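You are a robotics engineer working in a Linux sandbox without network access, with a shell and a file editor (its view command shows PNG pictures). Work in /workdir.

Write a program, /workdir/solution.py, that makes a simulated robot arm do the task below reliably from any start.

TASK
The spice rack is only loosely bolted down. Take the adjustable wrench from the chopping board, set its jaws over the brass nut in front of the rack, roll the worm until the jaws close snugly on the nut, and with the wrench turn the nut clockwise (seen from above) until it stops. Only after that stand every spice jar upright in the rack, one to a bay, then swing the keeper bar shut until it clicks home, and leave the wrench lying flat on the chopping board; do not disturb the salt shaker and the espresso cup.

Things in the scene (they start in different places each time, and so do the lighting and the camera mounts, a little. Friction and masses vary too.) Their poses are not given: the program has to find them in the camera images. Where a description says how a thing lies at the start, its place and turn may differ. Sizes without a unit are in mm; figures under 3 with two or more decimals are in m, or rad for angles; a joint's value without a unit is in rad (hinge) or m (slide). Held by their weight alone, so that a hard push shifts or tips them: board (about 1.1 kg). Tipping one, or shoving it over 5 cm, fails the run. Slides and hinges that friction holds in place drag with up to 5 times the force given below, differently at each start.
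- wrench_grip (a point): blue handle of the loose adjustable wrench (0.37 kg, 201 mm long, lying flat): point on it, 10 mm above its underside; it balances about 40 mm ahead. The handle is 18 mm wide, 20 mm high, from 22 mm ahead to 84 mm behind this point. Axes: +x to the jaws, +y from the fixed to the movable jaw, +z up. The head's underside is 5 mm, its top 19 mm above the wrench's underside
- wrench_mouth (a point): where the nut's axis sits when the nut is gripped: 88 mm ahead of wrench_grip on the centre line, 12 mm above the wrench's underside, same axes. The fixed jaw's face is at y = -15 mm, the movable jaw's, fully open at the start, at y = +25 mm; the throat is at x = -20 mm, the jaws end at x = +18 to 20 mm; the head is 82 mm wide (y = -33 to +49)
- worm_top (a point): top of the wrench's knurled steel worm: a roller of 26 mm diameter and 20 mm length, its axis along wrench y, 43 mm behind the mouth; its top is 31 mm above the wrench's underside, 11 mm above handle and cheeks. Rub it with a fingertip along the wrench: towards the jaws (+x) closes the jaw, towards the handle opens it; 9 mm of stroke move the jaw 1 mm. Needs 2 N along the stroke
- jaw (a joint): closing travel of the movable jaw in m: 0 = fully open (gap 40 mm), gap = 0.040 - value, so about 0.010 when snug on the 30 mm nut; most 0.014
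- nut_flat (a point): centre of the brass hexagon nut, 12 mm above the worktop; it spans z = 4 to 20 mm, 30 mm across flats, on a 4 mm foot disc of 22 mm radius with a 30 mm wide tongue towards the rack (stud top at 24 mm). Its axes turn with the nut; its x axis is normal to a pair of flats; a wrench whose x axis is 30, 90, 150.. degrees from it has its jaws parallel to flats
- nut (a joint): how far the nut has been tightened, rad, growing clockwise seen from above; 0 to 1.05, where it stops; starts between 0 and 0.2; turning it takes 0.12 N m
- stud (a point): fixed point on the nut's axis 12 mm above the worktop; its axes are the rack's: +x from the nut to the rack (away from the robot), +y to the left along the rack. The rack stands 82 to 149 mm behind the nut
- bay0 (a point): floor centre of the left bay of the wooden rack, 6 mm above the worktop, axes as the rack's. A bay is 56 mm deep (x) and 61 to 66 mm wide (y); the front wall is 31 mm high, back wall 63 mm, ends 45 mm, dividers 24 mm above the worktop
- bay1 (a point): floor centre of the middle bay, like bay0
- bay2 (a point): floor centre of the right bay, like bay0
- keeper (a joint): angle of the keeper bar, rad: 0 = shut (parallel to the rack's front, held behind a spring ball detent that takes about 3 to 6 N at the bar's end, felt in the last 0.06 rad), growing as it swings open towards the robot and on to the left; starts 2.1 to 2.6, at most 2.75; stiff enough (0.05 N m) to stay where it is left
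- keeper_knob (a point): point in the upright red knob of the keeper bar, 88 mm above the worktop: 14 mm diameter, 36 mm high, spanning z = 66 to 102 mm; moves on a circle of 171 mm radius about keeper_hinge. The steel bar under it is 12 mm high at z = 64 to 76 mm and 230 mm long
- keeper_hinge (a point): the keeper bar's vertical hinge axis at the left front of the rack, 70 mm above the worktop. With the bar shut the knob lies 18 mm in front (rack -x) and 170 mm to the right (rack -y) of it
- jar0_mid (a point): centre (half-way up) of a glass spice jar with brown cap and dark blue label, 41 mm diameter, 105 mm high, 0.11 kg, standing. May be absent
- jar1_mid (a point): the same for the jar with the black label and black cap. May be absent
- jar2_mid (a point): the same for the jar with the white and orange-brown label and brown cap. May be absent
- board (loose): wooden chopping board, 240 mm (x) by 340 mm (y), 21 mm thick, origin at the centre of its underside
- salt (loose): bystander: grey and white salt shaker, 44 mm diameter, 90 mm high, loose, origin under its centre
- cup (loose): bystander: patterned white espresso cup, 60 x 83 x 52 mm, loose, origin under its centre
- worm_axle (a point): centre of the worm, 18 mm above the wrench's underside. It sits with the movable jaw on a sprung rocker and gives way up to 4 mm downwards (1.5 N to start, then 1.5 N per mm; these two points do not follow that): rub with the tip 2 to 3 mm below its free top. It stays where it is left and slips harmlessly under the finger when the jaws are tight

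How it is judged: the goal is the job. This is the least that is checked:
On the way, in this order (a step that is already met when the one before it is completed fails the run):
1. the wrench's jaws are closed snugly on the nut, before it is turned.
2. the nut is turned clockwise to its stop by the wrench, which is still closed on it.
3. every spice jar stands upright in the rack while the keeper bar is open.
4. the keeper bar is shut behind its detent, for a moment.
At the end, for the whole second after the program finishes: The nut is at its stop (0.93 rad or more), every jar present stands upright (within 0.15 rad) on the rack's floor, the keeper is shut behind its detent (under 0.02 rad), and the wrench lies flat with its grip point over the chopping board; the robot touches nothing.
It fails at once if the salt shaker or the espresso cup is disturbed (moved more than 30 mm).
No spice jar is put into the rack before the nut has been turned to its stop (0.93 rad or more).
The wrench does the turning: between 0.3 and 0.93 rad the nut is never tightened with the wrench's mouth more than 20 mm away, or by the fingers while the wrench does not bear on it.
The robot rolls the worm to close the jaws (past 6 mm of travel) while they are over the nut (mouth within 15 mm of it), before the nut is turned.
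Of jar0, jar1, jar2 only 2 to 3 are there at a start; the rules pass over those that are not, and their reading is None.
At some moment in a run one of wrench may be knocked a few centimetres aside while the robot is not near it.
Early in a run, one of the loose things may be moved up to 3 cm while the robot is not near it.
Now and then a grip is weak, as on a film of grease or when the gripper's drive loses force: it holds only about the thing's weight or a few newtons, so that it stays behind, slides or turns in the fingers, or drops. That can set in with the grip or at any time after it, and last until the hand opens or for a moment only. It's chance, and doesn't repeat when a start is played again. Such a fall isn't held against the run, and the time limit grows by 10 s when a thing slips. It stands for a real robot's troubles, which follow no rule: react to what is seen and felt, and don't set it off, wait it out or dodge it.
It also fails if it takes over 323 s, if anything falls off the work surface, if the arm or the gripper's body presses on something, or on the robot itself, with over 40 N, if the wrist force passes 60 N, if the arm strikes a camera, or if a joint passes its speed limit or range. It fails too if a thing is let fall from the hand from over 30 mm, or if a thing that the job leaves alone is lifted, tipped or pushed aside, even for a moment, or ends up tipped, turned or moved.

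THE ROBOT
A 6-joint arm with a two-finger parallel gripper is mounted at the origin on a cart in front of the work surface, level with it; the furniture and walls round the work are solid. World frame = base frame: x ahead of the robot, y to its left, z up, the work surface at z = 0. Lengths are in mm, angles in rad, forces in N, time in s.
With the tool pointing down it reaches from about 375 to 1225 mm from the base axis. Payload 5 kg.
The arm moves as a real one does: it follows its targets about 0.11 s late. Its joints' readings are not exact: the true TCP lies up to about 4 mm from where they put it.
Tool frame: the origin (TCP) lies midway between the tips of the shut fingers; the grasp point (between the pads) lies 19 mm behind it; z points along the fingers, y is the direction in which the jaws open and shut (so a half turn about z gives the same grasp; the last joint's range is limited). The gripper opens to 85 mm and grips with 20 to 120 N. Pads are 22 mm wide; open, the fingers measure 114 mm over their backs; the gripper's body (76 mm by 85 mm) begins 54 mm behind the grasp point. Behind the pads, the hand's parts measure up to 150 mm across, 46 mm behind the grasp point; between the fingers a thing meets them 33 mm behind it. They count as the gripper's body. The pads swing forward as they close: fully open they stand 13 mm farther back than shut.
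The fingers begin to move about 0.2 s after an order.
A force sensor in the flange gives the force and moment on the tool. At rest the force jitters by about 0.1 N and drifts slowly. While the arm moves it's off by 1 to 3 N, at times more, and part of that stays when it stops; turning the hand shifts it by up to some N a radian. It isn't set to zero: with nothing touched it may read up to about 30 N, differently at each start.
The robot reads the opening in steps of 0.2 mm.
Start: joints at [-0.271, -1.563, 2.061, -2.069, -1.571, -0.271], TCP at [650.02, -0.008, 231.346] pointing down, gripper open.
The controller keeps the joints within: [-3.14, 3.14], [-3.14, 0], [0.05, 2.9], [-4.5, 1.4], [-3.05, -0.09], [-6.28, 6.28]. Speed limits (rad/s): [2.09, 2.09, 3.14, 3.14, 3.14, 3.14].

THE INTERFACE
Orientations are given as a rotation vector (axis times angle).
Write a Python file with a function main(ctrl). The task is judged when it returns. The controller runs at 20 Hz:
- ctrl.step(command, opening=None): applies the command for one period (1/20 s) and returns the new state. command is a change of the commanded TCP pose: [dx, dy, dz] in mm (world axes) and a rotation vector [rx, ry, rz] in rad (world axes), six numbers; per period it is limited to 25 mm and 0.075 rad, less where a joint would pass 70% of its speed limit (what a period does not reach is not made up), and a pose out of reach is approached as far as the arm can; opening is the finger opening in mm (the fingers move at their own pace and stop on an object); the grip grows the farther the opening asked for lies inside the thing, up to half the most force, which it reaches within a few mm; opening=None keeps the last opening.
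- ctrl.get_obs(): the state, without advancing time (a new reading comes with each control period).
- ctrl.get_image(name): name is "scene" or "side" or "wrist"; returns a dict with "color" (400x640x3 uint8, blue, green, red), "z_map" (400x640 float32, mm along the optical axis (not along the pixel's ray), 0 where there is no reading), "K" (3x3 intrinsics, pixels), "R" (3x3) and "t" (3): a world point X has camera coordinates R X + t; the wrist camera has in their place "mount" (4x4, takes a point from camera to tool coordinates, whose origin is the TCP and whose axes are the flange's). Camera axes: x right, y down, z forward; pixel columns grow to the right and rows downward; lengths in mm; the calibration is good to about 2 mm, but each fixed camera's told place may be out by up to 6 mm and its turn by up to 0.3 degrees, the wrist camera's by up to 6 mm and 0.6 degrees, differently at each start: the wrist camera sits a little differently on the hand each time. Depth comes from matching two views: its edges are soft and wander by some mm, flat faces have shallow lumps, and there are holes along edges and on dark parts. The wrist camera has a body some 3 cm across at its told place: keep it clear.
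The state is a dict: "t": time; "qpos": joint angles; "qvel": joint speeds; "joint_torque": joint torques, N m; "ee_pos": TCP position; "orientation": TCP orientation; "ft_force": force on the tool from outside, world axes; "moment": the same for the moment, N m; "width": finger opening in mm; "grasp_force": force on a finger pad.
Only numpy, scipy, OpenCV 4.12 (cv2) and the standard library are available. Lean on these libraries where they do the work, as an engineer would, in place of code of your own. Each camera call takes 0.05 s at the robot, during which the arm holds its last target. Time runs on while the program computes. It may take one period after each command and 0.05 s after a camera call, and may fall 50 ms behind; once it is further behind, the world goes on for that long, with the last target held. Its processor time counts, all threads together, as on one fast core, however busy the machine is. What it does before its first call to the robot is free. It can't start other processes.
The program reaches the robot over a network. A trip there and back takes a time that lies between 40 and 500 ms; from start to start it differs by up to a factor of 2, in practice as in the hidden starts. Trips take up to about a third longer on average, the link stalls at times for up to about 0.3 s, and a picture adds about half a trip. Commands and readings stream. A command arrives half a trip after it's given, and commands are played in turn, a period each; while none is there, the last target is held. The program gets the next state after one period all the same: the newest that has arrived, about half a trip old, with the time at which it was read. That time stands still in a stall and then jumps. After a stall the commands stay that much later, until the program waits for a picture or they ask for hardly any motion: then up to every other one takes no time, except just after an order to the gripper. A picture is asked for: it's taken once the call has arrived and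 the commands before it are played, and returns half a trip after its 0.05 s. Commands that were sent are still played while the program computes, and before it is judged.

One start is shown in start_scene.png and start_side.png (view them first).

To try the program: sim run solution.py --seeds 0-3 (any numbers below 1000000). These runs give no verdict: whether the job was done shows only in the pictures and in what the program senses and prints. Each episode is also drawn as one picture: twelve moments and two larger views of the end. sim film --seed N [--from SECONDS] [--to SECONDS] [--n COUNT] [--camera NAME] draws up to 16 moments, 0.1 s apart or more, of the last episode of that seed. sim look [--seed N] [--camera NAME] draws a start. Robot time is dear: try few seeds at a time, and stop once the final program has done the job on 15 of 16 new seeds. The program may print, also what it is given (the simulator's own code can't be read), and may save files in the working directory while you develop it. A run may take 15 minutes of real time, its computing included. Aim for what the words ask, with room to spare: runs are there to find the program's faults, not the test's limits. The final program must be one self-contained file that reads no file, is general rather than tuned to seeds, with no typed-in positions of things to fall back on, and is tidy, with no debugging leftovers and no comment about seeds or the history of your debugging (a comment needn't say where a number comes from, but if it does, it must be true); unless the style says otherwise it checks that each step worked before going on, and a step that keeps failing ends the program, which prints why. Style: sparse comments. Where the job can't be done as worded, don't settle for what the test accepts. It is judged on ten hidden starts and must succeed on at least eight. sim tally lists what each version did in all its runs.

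View /workdir/start_scene.png

View /workdir/start_side.png

```bash
cd /workdir; ls -la; sim --help; sim run --help; sim look --help; sim film --help; nproc; python3 -V
```

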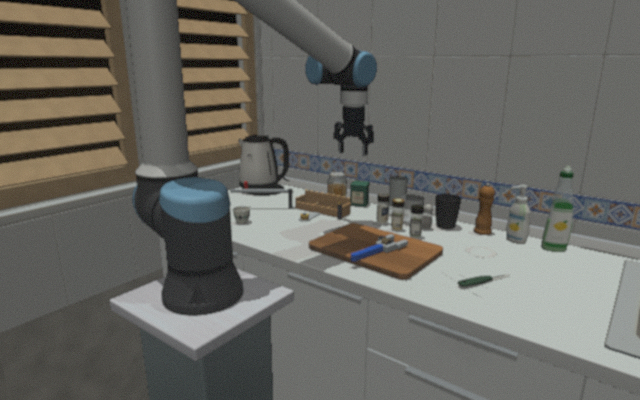

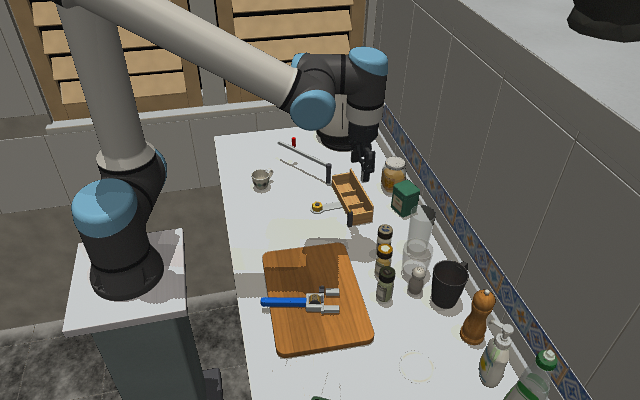

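```text
total 768
drwxr-xr-x  3 agent agent   4096 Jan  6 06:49 .
drwxr-xr-x 23 root  root    4096 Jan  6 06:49 ..
drwxr-xr-x  2 agent agent   4096 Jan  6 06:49 pics
-rw-r--r--  1 agent agent 417995 Jan  1  1970 start_scene.png
-rw-r--r--  1 agent agent 351783 Jan  1  1970 start_side.png
usage: sim [-h] {run,look,film,tally} ...

positional arguments:
  {run,look,film,tally}

options:
  -h, --help            show this help message and exit
usage: sim run [-h] [--seeds SEEDS] [--film] program

positional arguments:
  program

options:
  -h, --help     show this help message and exit
  --seeds SEEDS
  --film
usage: sim look [-h] [--seed SEED] [--camera CAMERA]

options:
  -h, --help       show this help message and exit
  --seed SEED
  --camera CAMERA
usage: sim film [-h] [--seed SEED] [--from START] [--to STOP] [--n N]
                [--camera CAMERA]

options:
  -h, --help       show this help message and exit
  --seed SEED
  --from START
  --to STOP
  --n N
  --camera CAMERA
4
Python 3.13.15
```

```bash
cd /workdir; for s in 1 2 3; do sim look --seed $s --camera side; done; sim look --seed 1 --camera wrist; sim look --seed 4; ls pics; python3 -c "import matplotlib; print('mpl')"; pip list 2>/dev/null
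```

```text
picture: /workdir/pics/look_1.png
picture: /workdir/pics/look_2.png
picture: /workdir/pics/look_3.png
picture: /workdir/pics/look_4.png
picture: /workdir/pics/look_5.png
look_1.png
look_2.png
look_3.png
look_4.png
look_5.png
Traceback (most recent call last):
  File "<string>", line 1, in <module>
    import matplotlib; print('mpl')
    ^^^^^^^^^^^^^^^^^
ModuleNotFoundError: No module named 'matplotlib'
```

View /workdir/pics/look_1.png

View /workdir/pics/look_2.png

View /workdir/pics/look_3.png

View /workdir/pics/look_4.png

View /workdir/pics/look_5.png

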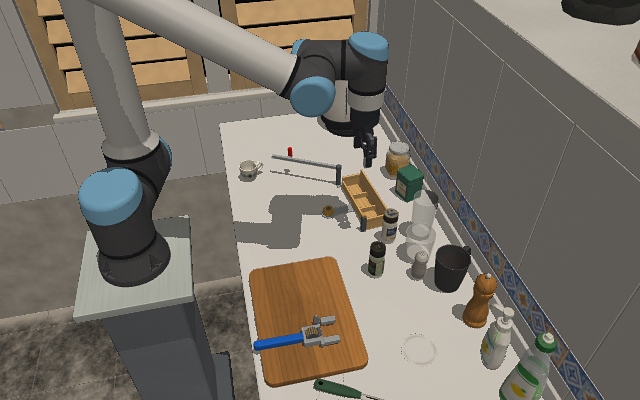

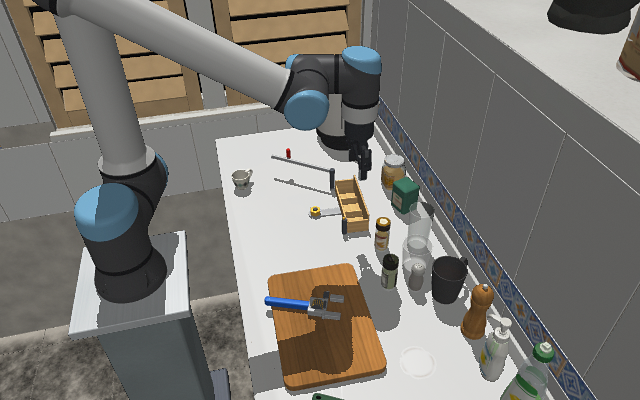

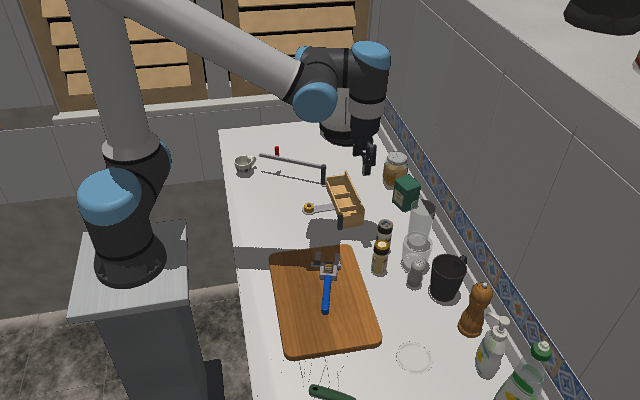

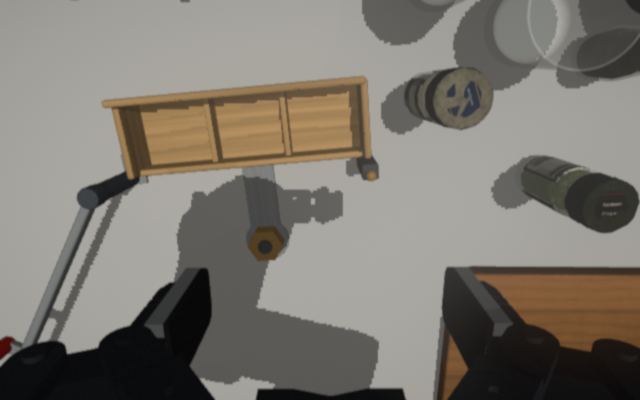

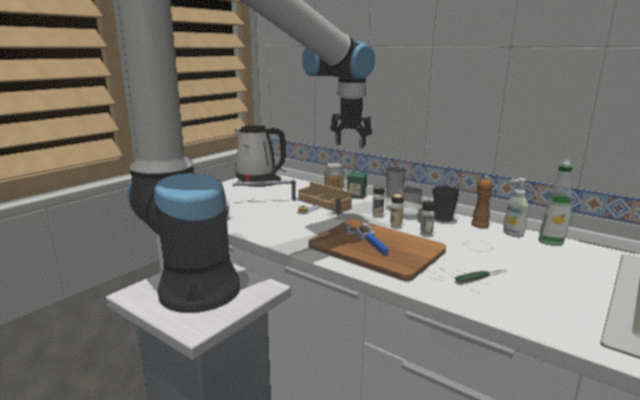

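```bash
mkdir -p /workdir/dev /workdir/data; cd /workdir; cat > dev/probe.py <<'E'
import numpy as np, pickle, time, os
from scipy.spatial.transform import Rotation as Rot
def main(ctrl):
    o=ctrl.get_obs(); print(o)
    out=[]
    for n in ['scene','side','wrist']:
        im=ctrl.get_image(n); out.append((n,im,ctrl.get_obs())); print(n,ctrl.get_obs()['t'],{k:v for k,v in im.items() if k not in('color','z_map')})
    p=np.array(o['ee_pos'],float); R=Rot.from_rotvec(o['orientation'])
    R0=R
    log=[]
    def go(q,yaw=0,op=None):
        nonlocal p,R
        Rt=Rot.from_rotvec([0,0,yaw])*R0
        d=np.array(q)-p; r=(Rt*R.inv()).as_rotvec()
        n=int(max(np.linalg.norm(d)/10,np.linalg.norm(r)/0.04,4)*1.5)
        s=0.5-0.5*np.cos(np.linspace(0,np.pi,n+1))
        for k in np.diff(s):
            o=ctrl.step(list(d*k)+list(r*k),op); p=p+d*k; log.append((o,p.copy()))
        p=np.array(q,float);R=Rt
        for i in range(14): o=ctrl.step([0]*6); log.append((o,p.copy()))
        im=ctrl.get_image('wrist'); o=ctrl.get_obs(); out.append(('wrist',im,o)); print(o['t'],o['ee_pos'],p,o['ft_force'],o['width'])
    go([600,100,260]); go([620,-130,280]); go([500,-200,260]); go([500,-200,260],1.57); go([600,60,150],0); go([600,60,150],0,0)
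    k=len([f for f in os.listdir('/workdir/data') if f.startswith('probe')])
    pickle.dump((out,log),open('/workdir/data/probe_%d.pkl'%(int(time.time()*1000)%100000000),'wb'))
E
time sim run dev/probe.py --seeds 1; ls data pics
```

```text
seed 1: ran (17.26 s)
  peaks (forces smoothed over 0.04 s; joint_speed as a share of its limit): {'wrist_N': 1.07, 'joint_speed': 0.36}
  printed:
    {'t': 0.0, 'qpos': array([-0.27099956, -1.56329864,  2.06120032, -2.06880163, -1.57079872,
           -0.2709987 ]), 'qvel': array([-0.00069471,  0.00074186, -0.00326134, -0.00028452,  0.00401718,
            0.0033492 ]), 'joint_torque': array([ 2.16038862e-02, -4.21476398e+01, -4.13657693e+01, -4.12869563e+00,
            2.53806917e-02,  2.11007619e-02]), 'ee_pos': array([ 6.50020190e+02, -7.91307769e-03,  2.31345293e+02]), 'orientation': array([ 3.14156260e+00, -1.34969997e-06,  1.55819228e-04]), 'ft_force': array([  1.76279407, -11.94628676,  -5.32712473]), 'moment': array([-0.03090323,  0.07986135, -0.1804733 ]), 'grasp_force': 0.0, 'width': 85.47}
    scene 0.15 {'K': array([[446.52977874,   0.        , 323.67958367],
           [  0.        , 446.52977874, 199.86105761],
           [  0.        ,   0.        ,   1.        ]]), 'R': array([[ 0.59915743, -0.8006217 , -0.00390675],
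           [-0.24726673, -0.18040037, -0.95200571],
           [ 0.76149165,  0.57136731, -0.30605534]]), 't': array([-292.87466333,  223.79516282, 1065.63949858])}
    side 0.3917 {'K': array([[494.65835806,   0.        , 320.47983422],
           [  0.        , 494.65835806, 204.54754925],
           [  0.        ,   0.        ,   1.        ]]), 'R': array([[ 0.97312494, -0.23012272, -0.00844922],
           [-0.15980558, -0.64844553, -0.74429871],
           [ 0.16580119,  0.72564587, -0.66779341]]), 't': array([-521.20258444,  152.98474117, 1384.69117283])}
    wrist 0.5833 {'K': array([[390.94911884,   0.        , 322.46616603],
           [  0.        , 390.94911884, 195.94839666],
           [  0.        ,   0.        ,   1.        ]]), 'mount': array([[-1.28844241e-04, -9.60860064e-01, -2.77034150e-01,
             6.96574514e+01],
           [ 9.99999767e-01, -3.09339966e-04,  6.07824731e-04,
            -6.16461447e+00],
           [-6.69732244e-04, -2.77034008e-01,  9.60859881e-01,
            -1.43323278e+02],
           [ 0.00000000e+00,  0.00000000e+00,  0.00000000e+00,
             1.00000000e+00]])}
    2.3917 [600.00008369  99.99781241 260.00009633] [600. 100. 260.] [  1.78174949 -12.22856051  -5.42930889] 85.47
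    5.025 [ 620.00107918 -130.00376301  280.00264075] [ 620. -130.  280.] [  1.29403133 -11.13092144  -5.70704256] 85.47
    7.025 [ 499.99803178 -199.99791611  259.99844279] [ 500. -200.  260.] [  1.74677817 -11.20116179  -5.33469303] 85.47
    10.85 [ 499.99974193 -200.00109761  260.00242833] [ 500. -200.  260.] [ 3.31085143 -6.39264577 -5.16593657] 85.47
    14.6917 [600.00097487  60.00008255 150.00194391] [600.  60. 150.] [  1.77106348 -11.93569759  -5.28110885] 85.47
    15.9083 [600.00155362  59.99864917 150.00259534] [600.  60. 150.] [  1.68563103 -11.58958156  -5.20474013] 0.0
seed 1 drawn, picture: /workdir/pics/film_1_1.png
1 run
data:
probe_18300606.pkl

pics:
film_1_1.png
look_1.png
look_2.png
look_3.png
look_4.png
look_5.png

real	0m40.506s
user	0m0.056s
sys	0m0.024s
```

```bash
cd /workdir; cat > dev/lib.py <<'E'
import numpy as np, pickle, cv2, glob
from scipy.spatial.transform import Rotation as Rot
np.set_printoptions(precision=2,suppress=True,linewidth=160)
def pose(im,o):
    if 'mount' in im:
        T=np.eye(4);T[:3,:3]=Rot.from_rotvec(o['orientation']).as_matrix();T[:3,3]=o['ee_pos']; return T@im['mount']
    T=np.eye(4);T[:3,:3]=im['R'].T;T[:3,3]=-im['R'].T@im['t'];return T
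def cloud(im,o):
    T=pose(im,o);K=im['K'];z=im['z_map'];v,u=np.mgrid[:400,:640]
    P=np.dstack([(u-K[0,2])/K[0,0]*z,(v-K[1,2])/K[1,1]*z,z])@T[:3,:3].T+T[:3,3]
    P[z<=0]=np.nan
    return P
def hm(P,lo=-10,hi=120):
    h=cv2.applyColorMap(np.uint8(np.clip(np.nan_to_num((P[...,2]-lo)/(hi-lo)),0,1)*255),cv2.COLORMAP_TURBO);h[np.isnan(P[...,2])]=0;return h
E
cat > dev/v1.py <<'E'
from lib import *
out,log=pickle.load(open(sorted(glob.glob('data/probe*'))[-1],'rb'))
rows=[np.hstack([im['color'],hm(cloud(im,o))]) for n,im,o in out]
cv2.imwrite('pics/a.png',np.vstack(rows[1:5]));cv2.imwrite('pics/b.png',np.vstack(rows[5:9]))
for o,p in log[:45]: print(round(o['t'],3),o['ee_pos'],p,o['ft_force'])
for o,p in log[-22:]: print(round(o['t'],3),o['width'],o['grasp_force'])
E
python3 dev/v1.py
```

View /workdir/pics/a.png

View /workdir/pics/b.png

```text
0.65 [650.02  -0.01 231.34] [649.59   0.84 231.59] [  1.78 -11.88  -5.32]
0.692 [650.02  -0.01 231.35] [648.33   3.37 232.31] [  1.72 -11.95  -5.28]
0.75 [650.02   0.   231.35] [646.27   7.48 233.49] [  1.79 -11.76  -5.49]
0.8 [649.92   0.21 231.4 ] [643.49  13.04 235.08] [  1.92 -12.34  -5.43]
0.842 [649.57   0.87 231.57] [640.08  19.86 237.04] [  2.27 -12.49  -5.09]
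0.9 [648.39   3.18 232.2 ] [636.16  27.71 239.29] [  2.44 -12.27  -5.41]
0.933 [647.31   5.36 232.81] [631.85  36.31 241.75] [  1.69 -12.45  -6.04]
1.0 [644.2   11.61 234.59] [627.32  45.38 244.35] [  2.27 -13.14  -4.67]
1.042 [641.67  16.71 236.05] [622.7   54.61 246.99] [  2.15 -13.17  -4.64]
1.092 [638.12  23.86 238.11] [618.17  63.68 249.59] [  1.5  -12.13  -5.44]
1.15 [633.43  33.3  240.83] [613.86  72.28 252.06] [  1.26 -12.79  -7.  ]
1.2 [629.1   42.03 243.35] [609.94  80.13 254.31] [  2.11 -12.12  -5.78]
1.233 [626.12  48.02 245.08] [606.53  86.95 256.26] [  1.72 -11.49  -5.64]
1.275 [622.38  55.53 247.25] [603.75  92.51 257.85] [  2.41 -11.09  -4.82]
1.35 [615.85  68.6  251.02] [601.69  96.62 259.03] [  1.69 -11.73  -5.05]
1.4 [611.85  76.58 253.33] [600.43  99.15 259.76] [  2.48 -11.46  -5.59]
1.45 [608.3   83.65 255.37] [600. 100. 260.] [  2.78 -10.66  -5.75]
1.467 [607.23  85.77 255.98] [600. 100. 260.] [  2.15 -10.62  -5.96]
1.55 [603.01  94.16 258.42] [600. 100. 260.] [  1.88 -10.53  -5.12]
1.6 [601.45  97.24 259.31] [600. 100. 260.] [  1.46 -10.52  -5.98]
1.65 [600.6   98.91 259.79] [600. 100. 260.] [  1.5  -10.89  -5.23]
1.692 [600.28  99.55 259.96] [600. 100. 260.] [  1.88 -11.78  -5.45]
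1.75 [600.09  99.89 260.03] [600. 100. 260.] [  1.91 -12.    -5.38]
1.8 [600.03  99.98 260.03] [600. 100. 260.] [  1.85 -12.08  -5.27]
1.85 [600.01 100.   260.02] [600. 100. 260.] [  1.86 -12.    -5.32]
1.9 [600.   100.01 260.01] [600. 100. 260.] [  2.07 -12.13  -5.5 ]
1.942 [600.   100.01 260.  ] [600. 100. 260.] [  2.   -12.14  -5.42]
1.992 [600. 100. 260.] [600. 100. 260.] [  1.81 -12.02  -5.45]
2.05 [600. 100. 260.] [600. 100. 260.] [  1.91 -11.94  -5.27]
2.1 [600. 100. 260.] [600. 100. 260.] [  1.91 -12.08  -5.06]
2.15 [600. 100. 260.] [600. 100. 260.] [  1.78 -12.12  -5.42]
2.442 [600. 100. 260.] [600.04  99.51 260.04] [  1.71 -11.9   -5.45]
2.492 [600. 100. 260.] [600.17  98.04 260.17] [  1.78 -11.96  -5.45]
2.533 [600. 100. 260.] [600.38  95.61 260.38] [  1.9  -11.96  -5.38]
2.592 [600.02  99.84 260.  ] [600.68  92.23 260.68] [  1.85 -11.74  -5.59]
2.625 [600.03  99.65 260.03] [601.05  87.94 261.05] [  1.76 -11.33  -5.46]
2.692 [600.12  98.38 260.13] [601.5   82.77 261.5 ] [  1.86 -11.31  -5.31]
2.742 [600.29  96.45 260.3 ] [602.02  76.77 262.02] [  1.56 -11.3   -5.2 ]
2.783 [600.49  94.14 260.5 ] [602.61  69.99 262.61] [  1.71 -10.27  -4.72]
2.833 [600.79  90.54 260.81] [603.26  62.47 263.26] [  1.83 -10.57  -5.27]
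2.892 [601.27  85.21 261.28] [603.97  54.3  263.97] [  1.23 -10.51  -5.15]
2.942 [601.74  80.08 261.73] [604.74  45.54 264.74] [  1.08 -10.8   -4.95]
2.992 [602.26  74.23 262.24] [605.54  36.26 265.54] [  1.32 -11.    -5.69]
3.033 [602.75  68.65 262.72] [606.39  26.54 266.39] [  2.58 -10.81  -5.64]
3.083 [603.42  61.2  263.37] [607.26  16.47 267.26] [  1.38 -11.04  -6.22]
14.4 85.47 0.0
14.458 85.47 0.0
14.742 85.47 0.0
14.783 85.47 0.0
14.833 85.47 0.0
14.892 85.47 0.0
14.942 85.47 0.0
14.983 85.47 0.0
15.042 79.92 0.0
15.067 76.59 0.0
15.142 66.156 0.0
15.175 61.494 0.0
15.242 51.504 0.0
15.283 45.288000000000004 0.0
15.342 36.186 0.0
15.392 28.194 0.0
15.442 20.202 0.0
15.483 13.542 0.0
15.533 5.994 0.0
15.533 5.994 0.0
15.642 0.0 0.0
15.692 0.0 0.0
```

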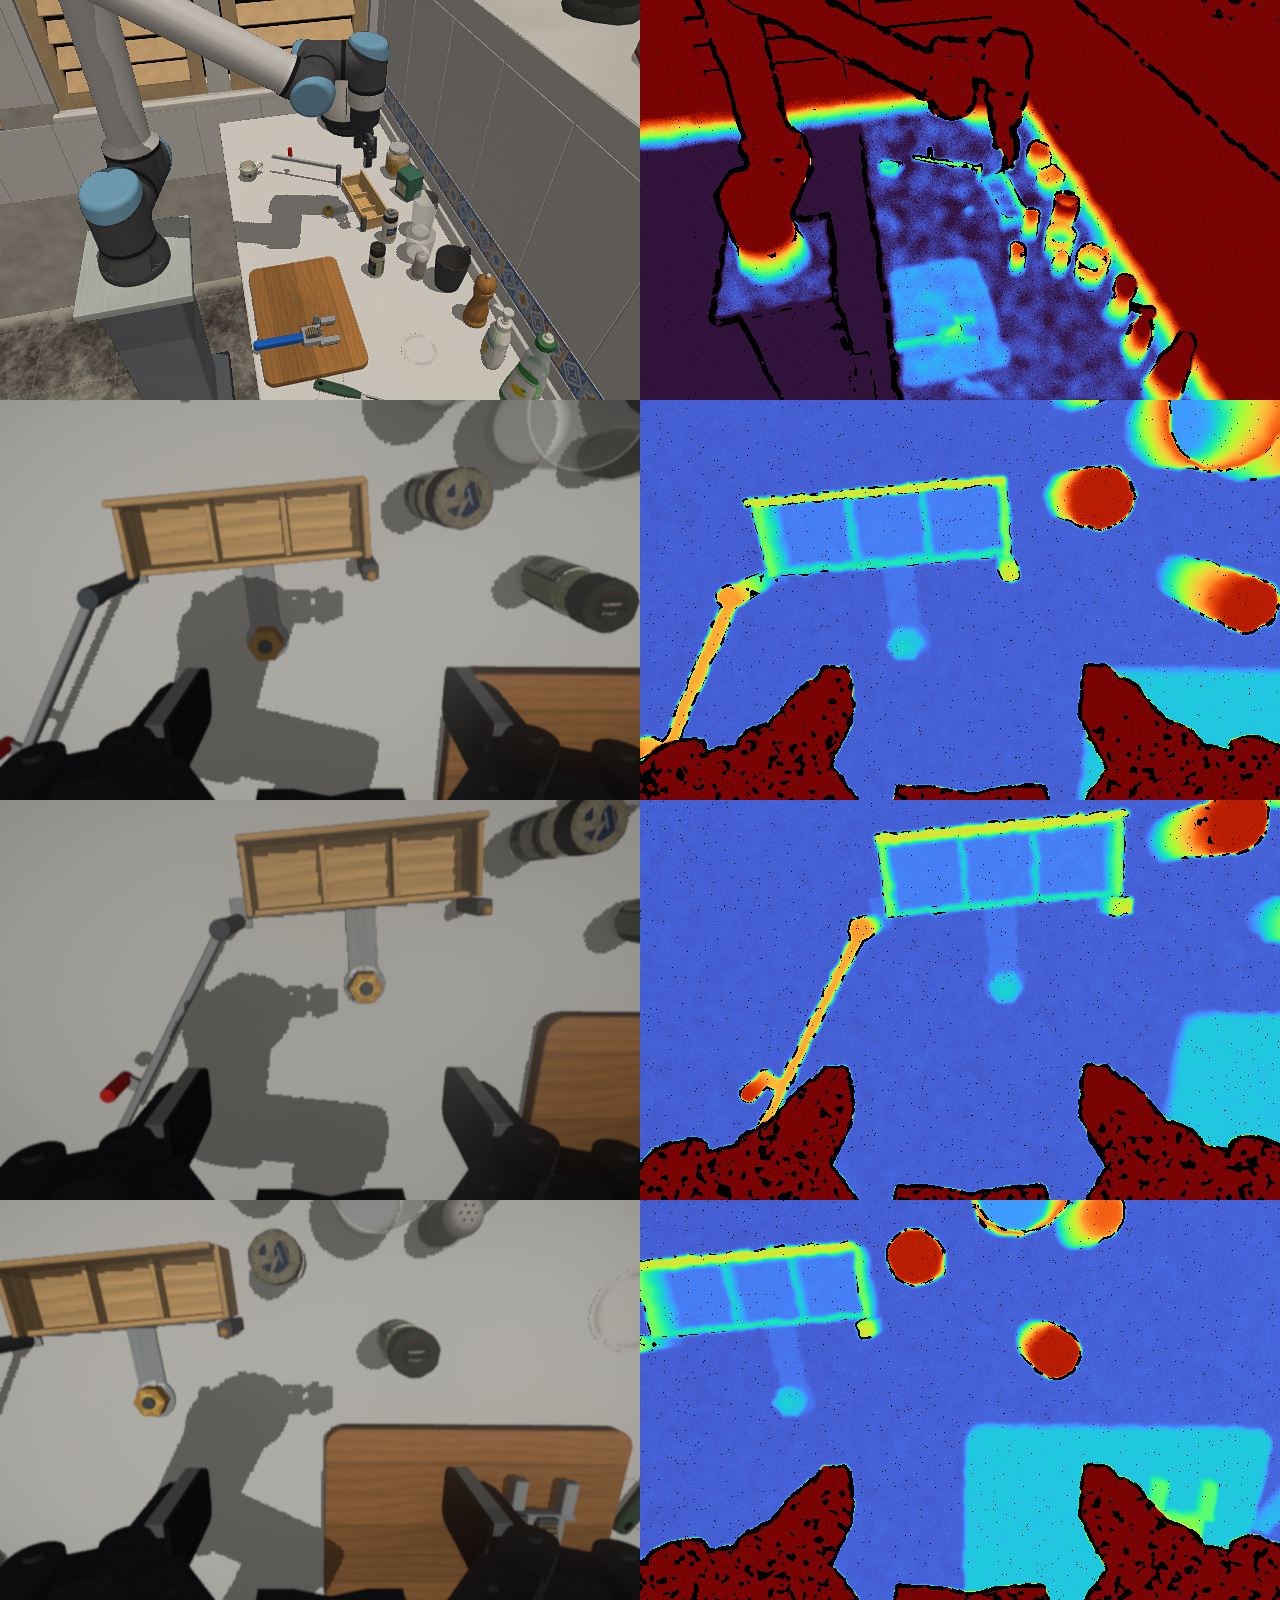

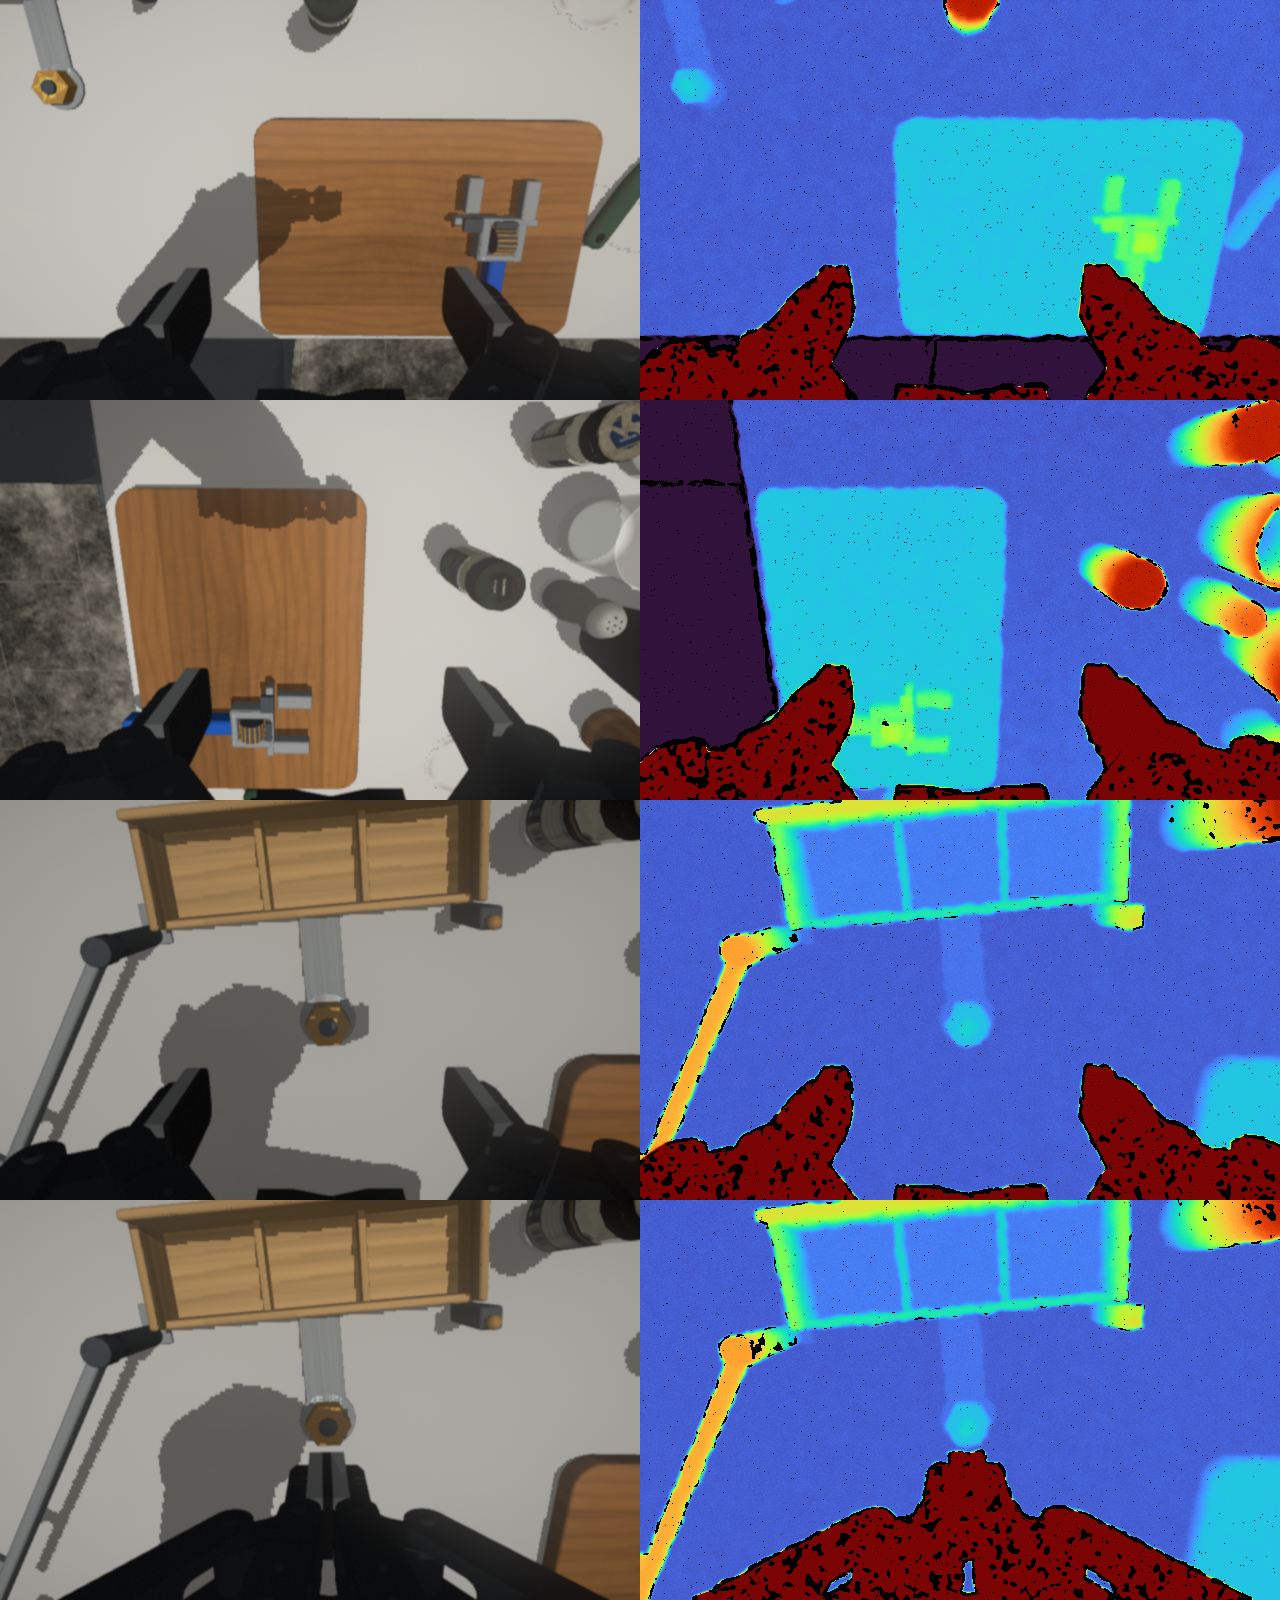

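```bash
cd /workdir; cat > dev/v2.py <<'E'
from lib import *
out,log=pickle.load(open(sorted(glob.glob('data/probe*'))[-1],'rb'))
def ortho(im,o,c,z,half=110,s=3):
    T=np.linalg.inv(pose(im,o));g=np.arange(-half,half,1/s)
    X=np.dstack([c[0]-g[:,None]+0*g,c[1]-g[None]+0*g[:,None],z+0*g[:,None]*g])@T[:3,:3].T+T[:3,3]
    uv=(X@im['K'].T);uv=(uv[...,:2]/uv[...,2:]).astype('f')
    return cv2.remap(im['color'],uv,None,cv2.INTER_CUBIC)
for n,im,o in out:
    P=cloud(im,o);Q=P[np.abs(P[...,2])<8]
    for i in range(4):
        A=np.c_[Q[:,:2]-Q[:,:2].mean(0),np.ones(len(Q))];c=np.linalg.lstsq(A,Q[:,2],rcond=None)[0];r=Q[:,2]-A@c;Q=Q[abs(r)<2.5*r.std()]
    print(n,c*[1000,1000,1],r.std(),len(Q))
    for nm,lo,hi,cc,rad in [('stud',17,27,(640,40),45),('jar',98,115,(760,-100),45)]:
        m=(P[...,2]>lo)&(P[...,2]<hi)&(np.hypot(P[...,0]-cc[0],P[...,1]-cc[1])<rad)
        if m.sum(): print('   ',nm,P[m].mean(0),m.sum(),np.percentile(P[m][:,2],90))
a=ortho(*out[5][1:],(450,-330),40);b=ortho(*out[6][1:],(450,-330),40)
cv2.imwrite('pics/a.png',np.hstack([a,b]))
n,im,o=out[8]
P=cloud(im,dict(orientation=[0,0,0],ee_pos=[0,0,0]))
for v in range(246,280,2): print(v,P[v,316],P[v,338])
cv2.imwrite('pics/b.png',np.hstack([cv2.resize(im['color'][180:330,250:400],None,fx=5,fy=5,interpolation=cv2.INTER_CUBIC),cv2.resize(out[7][1]['color'][180:330,250:400],None,fx=5,fy=5,interpolation=cv2.INTER_CUBIC)]))
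E
python3 dev/v2.py
```

View /workdir/pics/a.png

View /workdir/pics/b.png

```text
scene [3.08 3.55 1.26] 2.6214218433707717 33792
    stud [657.89  37.9   22.94] 88 26.183713060791234
    jar [775.   -98.81 105.66] 82 113.08048496724744
side [-0.85  0.46 -2.19] 3.283319713144883 37804
    stud [665.5   40.84  19.45] 45 22.27551909037625
    jar [ 764.58 -104.11  104.41] 68 112.16704352280381
wrist [-0.29 -1.21  4.43] 0.7629199270760759 151971
    stud [661.25  40.45  22.32] 465 26.351308547981272
    jar [722.69 -88.18 108.81] 751 110.6418932436672
wrist [ 0.06 -0.83  4.43] 0.7944011916489564 162999
    stud [662.5   40.5   22.45] 435 26.365010151270702
    jar [720.58 -90.62 109.37] 478 110.78887098703999
wrist [-0.97 -1.58  4.56] 0.8234358612258339 144001
    stud [662.33  39.99  22.24] 424 26.237584626289138
    jar [721.25 -90.64 108.73] 479 110.48307699523453
wrist [-1.68 -1.74  4.28] 0.8099547928984777 126794
wrist [-1.19 -6.54  4.31] 0.8142169192081892 88554
    jar [ 717.1  -104.28  107.3 ] 89 109.25250704256084
wrist [-0.21 -0.96  4.09] 0.6744986941963542 146404
    stud [662.4   41.07  22.39] 595 26.334453383055052
wrist [-0.17 -0.95  4.08] 0.6761515103222596 136631
    stud [662.18  40.31  22.61] 628 26.50412567222039
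246 [-54.02 -11.1  142.77] [-54.46   6.34 143.78]
248 [-56.11 -11.13 143.63] [-54.62   6.2  140.23]
250 [-45.97 -10.67 116.93] [nan nan nan]
252 [-9.04 -9.2  31.45] [ 0.16  0.59 11.  ]
254 [ 7.38 -8.54 -6.86] [ 8.63 -0.31 -9.59]
256 [  8.01  -8.48 -10.01] [  8.86  -0.4  -11.86]
258 [  7.93  -8.46 -11.56] [  9.1   -0.48 -14.07]
260 [  8.28  -8.42 -13.99] [  8.62  -0.5  -14.71]
262 [  8.82  -8.38 -16.75] [  8.34  -0.54 -15.76]
264 [  8.85  -8.35 -18.42] [  9.13  -0.68 -18.99]
266 [  8.7   -8.33 -19.67] [  8.76  -0.7  -19.79]
268 [  8.79  -8.31 -21.37] [  8.33  -0.72 -20.47]
270 [  8.6   -8.29 -22.5 ] [  8.81  -0.82 -22.92]
272 [  8.93  -8.26 -24.6 ] [  8.69  -0.87 -24.15]
274 [  8.53  -8.25 -25.25] [  8.84  -0.94 -25.88]
276 [  8.77  -8.22 -27.13] [  8.77  -0.99 -27.14]
278 [  7.91  -8.23 -26.88] [  8.5   -1.02 -27.99]
```

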